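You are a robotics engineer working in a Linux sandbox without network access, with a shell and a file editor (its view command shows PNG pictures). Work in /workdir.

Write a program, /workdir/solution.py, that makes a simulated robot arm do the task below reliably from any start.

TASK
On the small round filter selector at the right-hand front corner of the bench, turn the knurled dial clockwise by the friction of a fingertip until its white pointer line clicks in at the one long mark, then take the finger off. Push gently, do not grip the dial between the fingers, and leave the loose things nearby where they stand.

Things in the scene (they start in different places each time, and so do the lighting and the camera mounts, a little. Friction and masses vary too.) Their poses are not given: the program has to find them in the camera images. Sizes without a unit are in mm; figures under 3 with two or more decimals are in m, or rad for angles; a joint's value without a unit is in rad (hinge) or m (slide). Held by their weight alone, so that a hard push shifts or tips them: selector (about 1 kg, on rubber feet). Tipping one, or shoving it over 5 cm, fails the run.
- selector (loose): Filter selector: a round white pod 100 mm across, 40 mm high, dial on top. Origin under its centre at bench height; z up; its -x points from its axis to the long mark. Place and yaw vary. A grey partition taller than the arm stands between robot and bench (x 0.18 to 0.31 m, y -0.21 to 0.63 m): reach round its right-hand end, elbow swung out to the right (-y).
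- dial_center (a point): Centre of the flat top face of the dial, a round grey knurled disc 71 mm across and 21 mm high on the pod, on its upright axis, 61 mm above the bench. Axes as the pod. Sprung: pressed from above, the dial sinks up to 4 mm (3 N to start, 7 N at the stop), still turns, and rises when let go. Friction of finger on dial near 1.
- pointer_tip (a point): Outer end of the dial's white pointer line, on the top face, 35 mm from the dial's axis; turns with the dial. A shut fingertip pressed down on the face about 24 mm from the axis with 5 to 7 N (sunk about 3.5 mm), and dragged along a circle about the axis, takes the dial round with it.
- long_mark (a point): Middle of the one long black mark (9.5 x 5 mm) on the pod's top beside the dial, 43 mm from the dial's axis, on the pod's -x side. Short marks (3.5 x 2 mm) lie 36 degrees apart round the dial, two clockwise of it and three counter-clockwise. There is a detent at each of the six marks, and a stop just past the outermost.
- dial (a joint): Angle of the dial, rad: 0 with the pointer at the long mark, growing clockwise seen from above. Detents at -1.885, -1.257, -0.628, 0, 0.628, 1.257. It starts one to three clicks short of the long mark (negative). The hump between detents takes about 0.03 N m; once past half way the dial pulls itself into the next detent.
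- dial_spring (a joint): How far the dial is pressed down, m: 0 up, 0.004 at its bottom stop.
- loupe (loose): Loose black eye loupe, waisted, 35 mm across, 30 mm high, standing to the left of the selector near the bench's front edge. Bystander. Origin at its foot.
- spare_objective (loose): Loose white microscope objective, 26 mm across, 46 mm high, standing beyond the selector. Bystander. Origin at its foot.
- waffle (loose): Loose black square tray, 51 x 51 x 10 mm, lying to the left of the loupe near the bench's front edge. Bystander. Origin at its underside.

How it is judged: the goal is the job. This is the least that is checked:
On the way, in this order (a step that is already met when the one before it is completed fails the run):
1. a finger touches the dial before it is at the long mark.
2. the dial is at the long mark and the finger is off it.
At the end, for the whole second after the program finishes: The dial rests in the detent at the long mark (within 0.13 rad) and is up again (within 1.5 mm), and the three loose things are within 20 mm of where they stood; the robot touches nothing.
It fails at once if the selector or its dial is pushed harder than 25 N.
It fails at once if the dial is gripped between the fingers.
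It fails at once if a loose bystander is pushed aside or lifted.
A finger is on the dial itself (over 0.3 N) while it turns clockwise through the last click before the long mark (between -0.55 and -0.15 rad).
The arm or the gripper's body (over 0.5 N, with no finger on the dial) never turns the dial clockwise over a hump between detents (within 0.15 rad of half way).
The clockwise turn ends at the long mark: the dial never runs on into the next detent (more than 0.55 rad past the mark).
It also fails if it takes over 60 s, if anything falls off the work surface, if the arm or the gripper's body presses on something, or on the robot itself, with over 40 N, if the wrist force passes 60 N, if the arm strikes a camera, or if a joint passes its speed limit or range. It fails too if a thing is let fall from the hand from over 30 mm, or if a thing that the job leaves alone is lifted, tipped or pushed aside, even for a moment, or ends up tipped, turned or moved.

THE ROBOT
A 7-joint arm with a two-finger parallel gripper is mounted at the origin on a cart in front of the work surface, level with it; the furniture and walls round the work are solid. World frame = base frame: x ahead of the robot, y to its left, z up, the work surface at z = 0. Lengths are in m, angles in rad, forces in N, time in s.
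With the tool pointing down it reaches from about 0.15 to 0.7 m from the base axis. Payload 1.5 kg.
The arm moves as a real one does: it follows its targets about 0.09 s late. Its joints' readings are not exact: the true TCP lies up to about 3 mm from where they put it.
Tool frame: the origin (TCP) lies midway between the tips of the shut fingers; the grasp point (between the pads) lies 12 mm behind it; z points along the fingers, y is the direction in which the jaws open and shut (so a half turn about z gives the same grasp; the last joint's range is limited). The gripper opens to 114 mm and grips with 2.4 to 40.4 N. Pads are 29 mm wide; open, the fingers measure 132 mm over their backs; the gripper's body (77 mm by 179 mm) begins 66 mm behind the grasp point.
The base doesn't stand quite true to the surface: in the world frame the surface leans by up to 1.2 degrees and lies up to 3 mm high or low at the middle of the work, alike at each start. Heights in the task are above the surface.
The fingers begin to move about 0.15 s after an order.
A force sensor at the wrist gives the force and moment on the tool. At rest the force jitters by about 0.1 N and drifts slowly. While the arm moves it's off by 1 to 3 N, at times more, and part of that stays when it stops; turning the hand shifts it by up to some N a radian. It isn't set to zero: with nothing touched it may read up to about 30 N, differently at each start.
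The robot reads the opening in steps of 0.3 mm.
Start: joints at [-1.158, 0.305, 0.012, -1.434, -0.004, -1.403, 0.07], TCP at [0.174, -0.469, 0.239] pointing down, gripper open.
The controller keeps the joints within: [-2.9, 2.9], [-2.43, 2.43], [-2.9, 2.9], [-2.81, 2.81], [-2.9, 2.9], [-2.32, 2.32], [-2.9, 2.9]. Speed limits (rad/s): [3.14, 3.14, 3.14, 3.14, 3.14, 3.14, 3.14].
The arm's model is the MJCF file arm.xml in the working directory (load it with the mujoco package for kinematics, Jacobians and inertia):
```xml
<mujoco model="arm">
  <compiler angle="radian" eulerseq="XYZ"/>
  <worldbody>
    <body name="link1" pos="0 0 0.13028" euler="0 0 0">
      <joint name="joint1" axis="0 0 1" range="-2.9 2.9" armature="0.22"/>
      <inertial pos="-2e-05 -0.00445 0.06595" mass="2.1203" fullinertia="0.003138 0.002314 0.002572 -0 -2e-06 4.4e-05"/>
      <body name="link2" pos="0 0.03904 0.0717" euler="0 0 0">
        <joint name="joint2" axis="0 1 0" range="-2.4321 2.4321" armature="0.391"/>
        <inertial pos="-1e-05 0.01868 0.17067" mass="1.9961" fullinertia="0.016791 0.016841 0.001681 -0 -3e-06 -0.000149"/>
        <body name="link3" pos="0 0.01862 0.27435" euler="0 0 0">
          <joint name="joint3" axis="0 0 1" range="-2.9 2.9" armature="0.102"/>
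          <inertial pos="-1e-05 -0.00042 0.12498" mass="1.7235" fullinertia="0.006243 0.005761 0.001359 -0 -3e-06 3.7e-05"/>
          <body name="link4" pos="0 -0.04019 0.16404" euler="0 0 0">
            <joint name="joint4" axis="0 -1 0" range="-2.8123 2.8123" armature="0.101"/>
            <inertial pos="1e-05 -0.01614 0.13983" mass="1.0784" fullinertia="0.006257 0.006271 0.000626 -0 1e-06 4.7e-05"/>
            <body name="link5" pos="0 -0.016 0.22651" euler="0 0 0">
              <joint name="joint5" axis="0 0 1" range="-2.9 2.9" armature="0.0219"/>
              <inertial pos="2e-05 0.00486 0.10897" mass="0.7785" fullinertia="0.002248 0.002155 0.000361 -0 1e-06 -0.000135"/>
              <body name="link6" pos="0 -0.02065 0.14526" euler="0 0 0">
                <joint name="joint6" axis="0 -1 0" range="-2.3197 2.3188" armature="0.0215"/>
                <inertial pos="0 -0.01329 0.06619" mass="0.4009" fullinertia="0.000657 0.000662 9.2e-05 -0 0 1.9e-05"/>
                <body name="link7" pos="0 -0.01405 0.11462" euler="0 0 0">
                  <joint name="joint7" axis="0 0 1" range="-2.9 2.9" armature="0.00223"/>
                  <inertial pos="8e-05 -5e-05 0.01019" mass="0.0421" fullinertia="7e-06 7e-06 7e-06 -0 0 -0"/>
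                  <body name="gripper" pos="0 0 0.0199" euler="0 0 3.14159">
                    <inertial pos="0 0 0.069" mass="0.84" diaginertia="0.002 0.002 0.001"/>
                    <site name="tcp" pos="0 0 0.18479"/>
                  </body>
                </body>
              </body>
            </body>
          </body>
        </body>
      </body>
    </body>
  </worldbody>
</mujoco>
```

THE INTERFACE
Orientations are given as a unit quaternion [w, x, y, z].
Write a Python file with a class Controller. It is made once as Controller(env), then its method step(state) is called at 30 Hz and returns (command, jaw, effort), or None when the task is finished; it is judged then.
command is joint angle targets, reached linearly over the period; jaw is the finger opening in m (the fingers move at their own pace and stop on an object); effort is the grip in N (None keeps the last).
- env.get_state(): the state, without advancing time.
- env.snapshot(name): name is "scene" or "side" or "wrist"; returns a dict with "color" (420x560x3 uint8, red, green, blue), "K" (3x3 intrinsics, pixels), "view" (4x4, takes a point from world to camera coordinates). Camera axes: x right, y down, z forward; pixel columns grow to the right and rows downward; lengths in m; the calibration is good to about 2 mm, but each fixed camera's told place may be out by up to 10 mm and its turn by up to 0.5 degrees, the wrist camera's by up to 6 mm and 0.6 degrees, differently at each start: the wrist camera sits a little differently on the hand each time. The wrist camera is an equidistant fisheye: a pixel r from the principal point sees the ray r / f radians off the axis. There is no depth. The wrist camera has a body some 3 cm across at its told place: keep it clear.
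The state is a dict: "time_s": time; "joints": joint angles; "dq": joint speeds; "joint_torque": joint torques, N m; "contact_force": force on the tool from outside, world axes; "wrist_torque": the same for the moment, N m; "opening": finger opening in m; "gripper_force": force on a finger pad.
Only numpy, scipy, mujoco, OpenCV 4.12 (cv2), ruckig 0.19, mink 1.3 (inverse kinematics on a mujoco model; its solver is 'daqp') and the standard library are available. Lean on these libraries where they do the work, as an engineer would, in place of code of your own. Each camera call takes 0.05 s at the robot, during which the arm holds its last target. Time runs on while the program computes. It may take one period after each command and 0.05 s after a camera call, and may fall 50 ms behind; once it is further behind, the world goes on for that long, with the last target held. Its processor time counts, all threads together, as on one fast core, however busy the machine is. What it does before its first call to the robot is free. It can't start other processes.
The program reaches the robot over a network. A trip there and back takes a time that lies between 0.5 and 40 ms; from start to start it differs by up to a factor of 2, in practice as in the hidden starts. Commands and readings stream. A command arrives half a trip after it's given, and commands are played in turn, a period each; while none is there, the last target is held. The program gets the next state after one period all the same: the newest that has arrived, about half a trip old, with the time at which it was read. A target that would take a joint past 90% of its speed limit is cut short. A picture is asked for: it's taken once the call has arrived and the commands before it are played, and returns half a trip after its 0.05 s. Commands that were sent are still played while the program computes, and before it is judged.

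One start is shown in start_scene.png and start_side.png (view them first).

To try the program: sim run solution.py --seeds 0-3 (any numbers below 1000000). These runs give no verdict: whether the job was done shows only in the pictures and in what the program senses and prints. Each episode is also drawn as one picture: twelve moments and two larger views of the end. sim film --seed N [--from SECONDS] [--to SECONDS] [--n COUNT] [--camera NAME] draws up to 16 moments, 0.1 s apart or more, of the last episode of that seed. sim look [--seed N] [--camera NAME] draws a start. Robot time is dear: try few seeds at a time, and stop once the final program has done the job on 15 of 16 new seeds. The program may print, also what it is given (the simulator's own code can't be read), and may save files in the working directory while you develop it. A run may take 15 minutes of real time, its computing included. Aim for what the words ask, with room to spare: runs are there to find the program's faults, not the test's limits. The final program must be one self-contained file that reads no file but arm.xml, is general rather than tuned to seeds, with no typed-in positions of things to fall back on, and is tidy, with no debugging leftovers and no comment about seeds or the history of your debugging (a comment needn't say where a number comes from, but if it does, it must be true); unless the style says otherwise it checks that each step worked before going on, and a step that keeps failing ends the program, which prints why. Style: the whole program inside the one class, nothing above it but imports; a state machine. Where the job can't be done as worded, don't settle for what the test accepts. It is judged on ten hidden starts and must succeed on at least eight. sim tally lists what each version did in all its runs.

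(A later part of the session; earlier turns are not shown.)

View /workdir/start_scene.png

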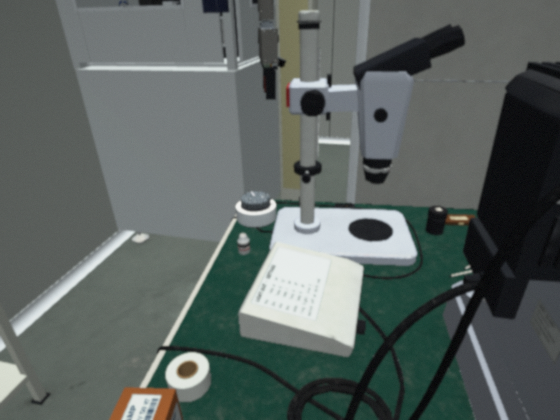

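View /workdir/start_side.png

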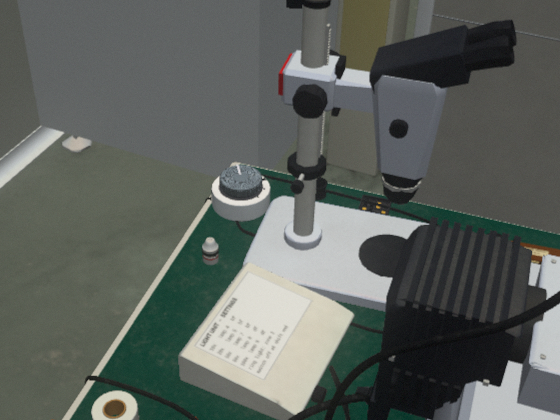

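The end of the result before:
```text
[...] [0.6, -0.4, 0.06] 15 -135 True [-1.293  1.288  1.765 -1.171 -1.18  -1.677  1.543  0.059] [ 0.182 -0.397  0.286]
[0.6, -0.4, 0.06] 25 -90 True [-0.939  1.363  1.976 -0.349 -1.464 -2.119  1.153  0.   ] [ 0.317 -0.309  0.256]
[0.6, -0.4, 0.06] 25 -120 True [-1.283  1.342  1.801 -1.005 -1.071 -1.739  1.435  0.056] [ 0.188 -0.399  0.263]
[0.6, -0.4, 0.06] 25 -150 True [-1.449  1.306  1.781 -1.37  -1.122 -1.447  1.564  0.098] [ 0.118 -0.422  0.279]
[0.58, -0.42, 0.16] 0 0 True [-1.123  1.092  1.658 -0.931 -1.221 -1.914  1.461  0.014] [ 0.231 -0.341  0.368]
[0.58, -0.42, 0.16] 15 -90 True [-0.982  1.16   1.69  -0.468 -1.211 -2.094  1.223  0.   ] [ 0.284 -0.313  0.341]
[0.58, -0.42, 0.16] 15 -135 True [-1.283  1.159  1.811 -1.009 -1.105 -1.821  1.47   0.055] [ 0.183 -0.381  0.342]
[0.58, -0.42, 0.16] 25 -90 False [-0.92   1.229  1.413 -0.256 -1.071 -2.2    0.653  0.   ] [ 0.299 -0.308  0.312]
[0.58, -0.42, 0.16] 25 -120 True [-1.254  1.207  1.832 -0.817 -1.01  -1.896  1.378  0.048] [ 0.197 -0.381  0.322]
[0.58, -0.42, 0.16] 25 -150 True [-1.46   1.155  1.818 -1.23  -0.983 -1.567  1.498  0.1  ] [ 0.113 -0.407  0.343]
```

```bash
cd /workdir; cat > dev/probe2.py <<'E'
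import numpy as np, cv2, pickle,time,mujoco,mink
from scipy.spatial.transform import Rotation as Ro
class Controller:
    def __init__(s, env):
        s.env=env; s.m=mujoco.MjModel.from_xml_path('arm.xml'); s.c=mink.Configuration(s.m)
        a=np.radians(-150);u=np.array([np.cos(a),np.sin(a),0])
        s.R=Ro.from_rotvec(np.cross([0,0,1],u)*np.radians(25)).as_matrix()@np.array([[0,-1,0],[-1,0,0],[0,0,-1.]])
        s.nom=np.array([-1.6,1.15,1.65,-1.5,-.95,-1.4,1.5])
        s.t=mink.FrameTask('tcp','site',1.,.5);s.p=mink.PostureTask(s.m,.002);s.p.set_target(s.nom)
        s.qs=[s.ik(p) for p in ([.50,-.44,.17],[.52,-.41,.11])]
        s.g=s.run();s.log=[]
    def ik(s,p):
        s.c.update(s.nom);s.t.set_target(mink.SE3.from_rotation_and_translation(mink.SO3.from_matrix(s.R),np.array(p)))
        for i in range(30): s.c.integrate_inplace(mink.solve_ik(s.c,[s.t,s.p],1.,'daqp',1e-6),1.)
        return s.c.q.copy()
    def run(s):
        q=s.st['joints'].copy();out=[]
        out.append(dict({n:s.env.snapshot(n) for n in('scene','side','wrist')},st=s.st))
        for g,n in zip(s.qs,(100,35)):
            for i in range(1,n+1):
                t=i/n;yield q+(g-q)*(10*t**3-15*t**4+6*t**5),0.,20
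            q=g
            for i in range(15): yield q,0.,20
            out.append(dict({n:s.env.snapshot(n) for n in('scene','side','wrist')},st=s.st))
            print(s.st['joints']-q,s.st['opening'],s.st['contact_force'])
        pickle.dump((out,s.log),open('/workdir/dev/q_%d.pkl'%int(time.time()*1000),'wb'))
    def step(s,st):
        s.st=st;s.log.append(st);return next(s.g,None)
E
cat > dev/d.py <<'E'
import sys;sys.path.insert(0,'dev')
from probe2 import *
np.set_printoptions(precision=3,suppress=True,linewidth=150)
c=Controller(None);m=c.m;d=mujoco.MjData(m)
def clr(q):
    d.qpos[:]=q;mujoco.mj_kinematics(m,d);P=d.xpos[2:9];P=np.vstack([np.linspace(P[i],P[i+1],25) for i in range(6)])
    return np.hypot(np.maximum(0,np.maximum(.18-P[:,0],P[:,0]-.31)),np.maximum(0,-.21-P[:,1])).min()
q0=np.array([-1.158, 0.305, 0.012, -1.434, -0.004, -1.403, 0.07])
print(c.qs)
for t in np.linspace(0,1,11): print(round(clr(q0+(c.qs[0]-q0)*t),3),d.site_xpos[0],d.site_xmat[0][[0,3,6]],d.site_xmat[0][[2,5,8]])
for p in ([.46,-.41,.06],[.54,-.37,.06],[.60,-.39,.06],[.58,-.44,.17]):
    q=c.ik(p);print(q,clr(q),d.site_xpos[0]-p)
E
python3 dev/d.py
```

```text
[array([-1.657,  1.069,  1.784, -1.369, -0.829, -1.51 ,  1.436]), array([-1.639,  1.123,  1.736, -1.504, -0.89 , -1.382,  1.512])]
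0.071 [ 0.174 -0.469  0.238] [ 0.348 -0.938 -0.   ] [-0.  0. -1.]
0.064 [ 0.209 -0.469  0.202] [ 0.343 -0.937 -0.07 ] [-0.051  0.055 -0.997]
0.068 [ 0.244 -0.466  0.168] [ 0.336 -0.934 -0.122] [-0.086  0.099 -0.991]
0.08 [ 0.279 -0.461  0.139] [ 0.327 -0.932 -0.158] [-0.102  0.131 -0.986]
0.09 [ 0.315 -0.453  0.115] [ 0.316 -0.932 -0.18 ] [-0.098  0.156 -0.983]
0.095 [ 0.351 -0.445  0.099] [ 0.3   -0.935 -0.189] [-0.072  0.175 -0.982]
0.101 [ 0.387 -0.437  0.092] [ 0.275 -0.942 -0.189] [-0.024  0.19  -0.981]
0.11 [ 0.422 -0.431  0.095] [ 0.24  -0.953 -0.186] [ 0.046  0.202 -0.978]
0.12 [ 0.454 -0.428  0.109] [ 0.189 -0.965 -0.184] [ 0.137  0.211 -0.968]
0.132 [ 0.481 -0.431  0.135] [ 0.122 -0.974 -0.19 ] [ 0.245  0.215 -0.945]
0.141 [ 0.5  -0.44  0.17] [ 0.041 -0.977 -0.211] [ 0.366  0.211 -0.906]
[-1.787  1.172  1.732 -1.696 -0.918 -1.3    1.513] 0.1418677516088601 [ 0. -0.  0.]
[-1.602  1.163  1.687 -1.622 -0.958 -1.267  1.61 ] 0.13208730732681467 [ 0. -0.  0.]
[-1.447  1.198  1.641 -1.395 -0.987 -1.325  1.541] 0.09667331493003323 [-0.  0.  0.]
[-1.436  1.093  1.713 -1.134 -0.894 -1.55   1.409] 0.093257081154969 [-0.  0. -0.]
```

```bash
cd /workdir; python3 - <<'E'
s=open('dev/probe2.py').read()
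a=s.index("        s.qs=");b=s.index("    def step")
s=s[:a]+'''        s.g=s.run();s.log=[]
    def path(s,q,p,n):
        s.c.update(q);T0=s.c.get_transform_frame_to_world('tcp','site');R0=Ro.from_matrix(T0.rotation().as_matrix());p0=T0.translation()
        w=(Ro.from_matrix(s.R)*R0.inv()).as_rotvec()
        for i in range(1,n+1):
            t=i/n;t=10*t**3-15*t**4+6*t**5
            s.t.set_target(mink.SE3.from_rotation_and_translation(mink.SO3.from_matrix((Ro.from_rotvec(w*t)*R0).as_matrix()),p0+(np.array(p)-p0)*t))
            s.p.set_target(q+(s.nom-q)*t)
            for k in range(3): s.c.integrate_inplace(mink.solve_ik(s.c,[s.t,s.p],1.,'daqp',1e-8),1.)
            yield s.c.q.copy()
    def run(s):
        q=s.st['joints'].copy();out=[]
        out.append(dict({n:s.env.snapshot(n) for n in('scene','side','wrist')},st=s.st))
        for g,n in zip(([.50,-.44,.17],[.52,-.41,.10]),(110,35)):
            for q in s.path(q,g,n): yield q,0.,20
            for i in range(15): yield q,0.,20
            out.append(dict({n:s.env.snapshot(n) for n in('scene','side','wrist')},st=s.st))
            print(s.st['joints']-q,s.st['opening'],s.st['contact_force'])
        pickle.dump((out,s.log),open('/workdir/dev/q_%d.pkl'%int(time.time()*1000),'wb'))
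'''+s[b:]
open('dev/probe2.py','w').write(s)
s=open('dev/d.py').read()
s=s[:s.index('print(c.qs)')]+'''
t=time.time();Q=list(c.path(q0,[.5,-.44,.17],110));print(time.time()-t,np.abs(np.diff(Q,axis=0)).max(0)*30)
for q in Q[::8]: print(round(clr(q),3),d.site_xpos[0],q)
'''
open('dev/d.py','w').write(s)
E
python3 dev/d.py
```

```text
0.33976006507873535 [0.478 0.636 1.186 0.067 0.722 0.156 0.913]
0.071 [ 0.174 -0.469  0.238] [-1.158  0.305  0.012 -1.434 -0.004 -1.403  0.07 ]
0.071 [ 0.175 -0.469  0.238] [-1.162  0.305  0.02  -1.434 -0.004 -1.403  0.075]
0.071 [ 0.183 -0.468  0.236] [-1.182  0.308  0.059 -1.433 -0.006 -1.405  0.101]
0.072 [ 0.2   -0.466  0.233] [-1.226  0.314  0.144 -1.43  -0.01  -1.407  0.156]
0.075 [ 0.227 -0.464  0.227] [-1.296  0.328  0.28  -1.427 -0.019 -1.408  0.245]
0.082 [ 0.262 -0.461  0.22 ] [-1.391  0.355  0.467 -1.424 -0.039 -1.402  0.368]
0.097 [ 0.304 -0.457  0.211] [-1.506  0.403  0.706 -1.423 -0.085 -1.389  0.527]
0.124 [ 0.348 -0.453  0.202] [-1.632  0.49   0.998 -1.425 -0.184 -1.375  0.729]
0.141 [ 0.391 -0.45   0.193] [-1.724  0.637  1.303 -1.426 -0.357 -1.386  0.967]
0.141 [ 0.43  -0.446  0.185] [-1.736  0.8    1.522 -1.415 -0.537 -1.424  1.172]
0.141 [ 0.461 -0.443  0.178] [-1.711  0.927  1.653 -1.398 -0.674 -1.462  1.306]
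0.141 [ 0.483 -0.441  0.173] [-1.682  1.009  1.731 -1.382 -0.763 -1.49   1.384]
0.141 [ 0.496 -0.44   0.171] [-1.664  1.053  1.77  -1.372 -0.812 -1.505  1.423]
0.141 [ 0.5  -0.44  0.17] [-1.658  1.068  1.784 -1.369 -0.828 -1.51   1.435]
```

```bash
cd /workdir; sim run dev/probe2.py --seeds 0-3; python3 -c "
import cv2,numpy as np,glob,pickle
R=[]
for f in sorted(glob.glob('dev/q_*')):
  o,l=pickle.load(open(f,'rb'));R.append(np.hstack([o[1]['wrist']['color'],o[2]['wrist']['color'],o[2]['side']['color']])[...,::-1])
cv2.imwrite('pics/a.png',np.vstack(R))"
```

View /workdir/pics/a.png

```text
seed 0: ran (7.95 s)
  peaks (forces smoothed over 0.04 s; joint_speed as a share of its limit): {'wrist_N': 0.91, 'joint_speed': 0.37}
  printed:
    [-4.94710161e-05 -1.73207340e-05 -2.45536248e-05  6.32276265e-05
     -3.38323570e-04 -4.93862673e-04 -6.48709744e-06] 0.000306 [  5.77929992  10.27622749 -16.77213244]
    [ 5.65869001e-05 -1.15074905e-04  2.00034024e-04  1.33214316e-04
     -7.09027027e-05  8.43649518e-05  5.54537762e-05] 0.000306 [  5.87245221  10.0949996  -16.83524213]
seed 1: ran (7.95 s)
  peaks (forces smoothed over 0.04 s; joint_speed as a share of its limit): {'wrist_N': 0.91, 'joint_speed': 0.37}
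  printed:
    [ 9.75931474e-06 -3.11319855e-05 -9.24751190e-06  9.44457135e-05
     -3.33794356e-04 -4.76943158e-04 -6.88345667e-06] 0.000306 [ 0.87916553 -9.67386454 -5.02141621]
    [ 7.45862602e-05 -8.01626122e-05  2.00903781e-04  1.83391224e-04
     -5.15302444e-05  7.58760816e-05  3.96912915e-05] 0.000306 [ 0.77290361 -9.54709471 -5.16131708]
seed 2: ran (7.95 s)
  peaks (forces smoothed over 0.04 s; joint_speed as a share of its limit): {'wrist_N': 0.91, 'joint_speed': 0.37}
  printed:
    [-1.49195876e-05 -1.95117348e-05 -3.18118898e-05  1.00517256e-04
     -3.68208996e-04 -4.93154455e-04 -3.26935140e-05] 0.000306 [ -0.38356906  -3.92754909 -14.72744732]
    [ 4.52586854e-05 -8.68573811e-05  1.81687440e-04  1.74472252e-04
     -5.31640978e-05  1.00493626e-04  3.32323697e-05] 0.000306 [ -0.60344179  -3.85455969 -15.08811566]
seed 3: ran (7.95 s)
  peaks (forces smoothed over 0.04 s; joint_speed as a share of its limit): {'wrist_N': 0.91, 'joint_speed': 0.37}
  printed:
    [-3.53360614e-05 -3.76434711e-05 -4.18346727e-06  7.02811304e-05
     -3.32386613e-04 -5.03076079e-04 -1.38865746e-06] 0.000306 [ 4.60458806 -0.03584452 -0.31009039]
    [ 5.68928498e-05 -7.98993413e-05  1.94479034e-04  1.60557207e-04
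     -6.89604210e-05  1.19740991e-04  5.75475767e-05] 0.000306 [ 4.77865431 -0.03004042 -0.32930674]
seed 0 drawn, picture: /workdir/pics/film_6_0.png
seed 1 drawn, picture: /workdir/pics/film_6_1.png
seed 2 drawn, picture: /workdir/pics/film_6_2.png
seed 3 drawn, picture: /workdir/pics/film_6_3.png
4 run
```

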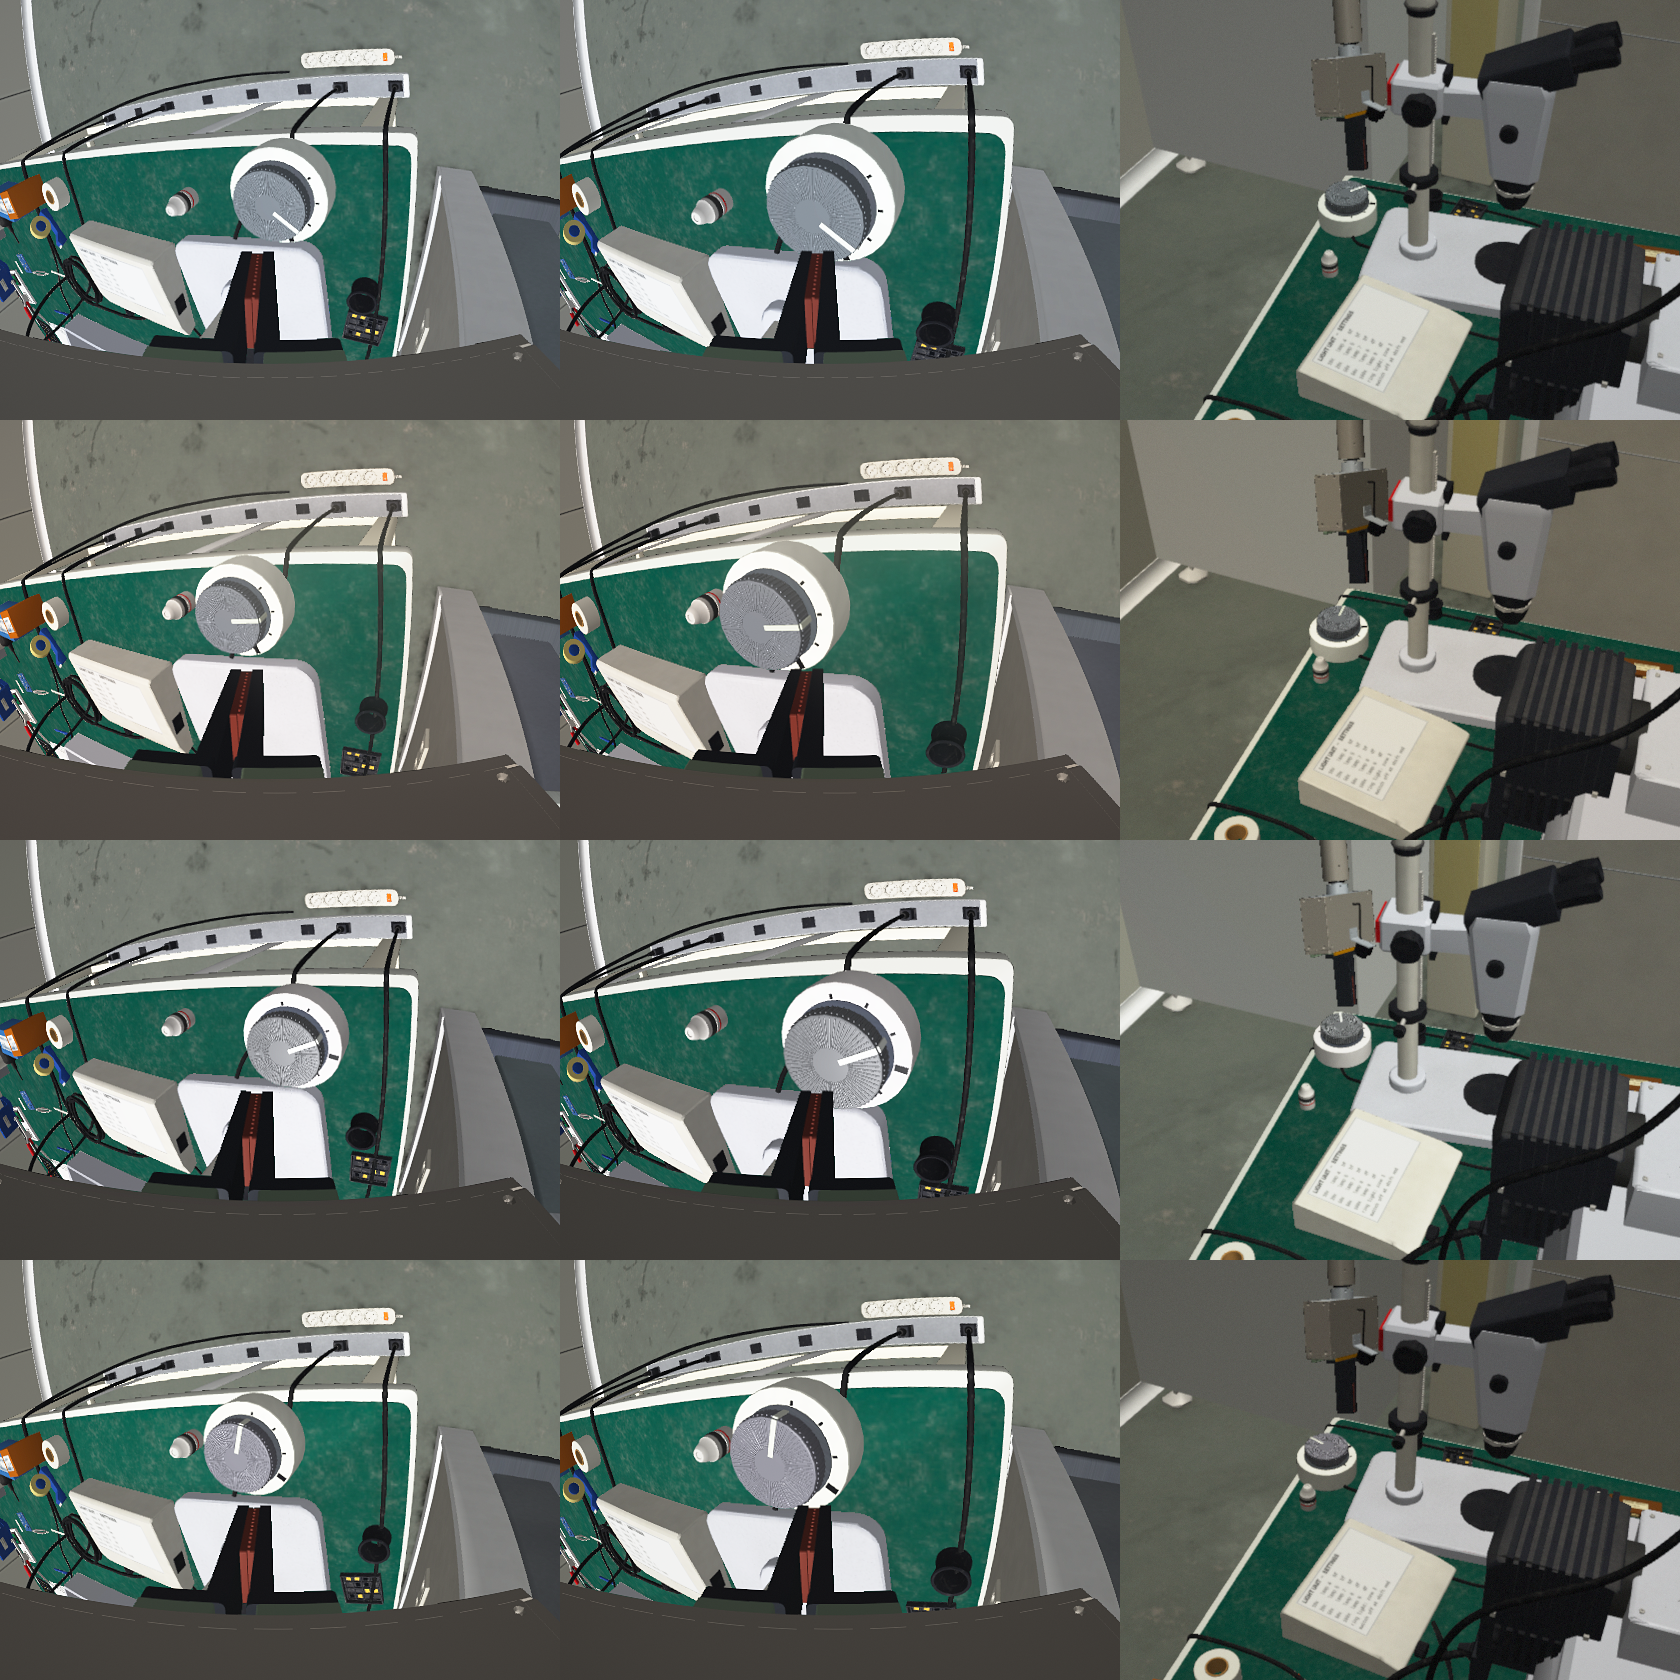

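```bash
cd /workdir; cat > dev/e.py <<'E'
import cv2,numpy as np,glob,pickle,mujoco
m=mujoco.MjModel.from_xml_path('arm.xml');d=mujoco.MjData(m)
def proj(s,P):
    c=P@s['view'][:3,:3].T+s['view'][:3,3];r=np.hypot(c[:,0],c[:,1]);t=np.arctan2(r,c[:,2]);return c[:,:2]*(t/r*s['K'][0,0])[:,None]+s['K'][:2,2]
R=[];S=[]
for f in sorted(glob.glob('dev/q_*')):
  o,l=pickle.load(open(f,'rb'));s=o[2]['wrist']
  d.qpos[:]=o[2]['st']['joints'];mujoco.mj_kinematics(m,d);Rm=d.site_xmat[0].reshape(3,3);p=d.site_xpos[0]
  print(proj(s,np.array([[.0145,0,0],[.0145,.007,0],[.0145,-.007,0],[.0145,0,-.03],[0,0,0]])@Rm.T+p).round(1).tolist())
  R.append(cv2.resize(s['color'][110:370,150:370,::-1],None,fx=4,fy=4,interpolation=cv2.INTER_CUBIC))
cv2.imwrite('pics/a.png',np.vstack([np.hstack(R[:2]),np.hstack(R[2:])]))
s=o[0]['wrist'];im=s['color'][220:380,60:460,::-1];cv2.imwrite('pics/b.png',cv2.resize(cv2.LUT(im,(255*(np.arange(256)/255)**.5).astype('u1')),None,fx=4,fy=4,interpolation=cv2.INTER_CUBIC))
E
python3 dev/e.py
```

View /workdir/pics/a.png

View /workdir/pics/b.png

```text
[[253.9, 241.8], [266.7, 241.8], [241.1, 241.7], [249.7, 264.8], [254.5, 266.0]]
[[253.9, 241.8], [266.7, 241.8], [241.0, 241.7], [249.7, 264.8], [254.5, 266.0]]
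[[253.9, 241.7], [266.7, 241.8], [241.1, 241.7], [249.7, 264.8], [254.5, 266.0]]
[[253.9, 241.8], [266.7, 241.8], [241.0, 241.7], [249.7, 264.8], [254.5, 266.0]]
```

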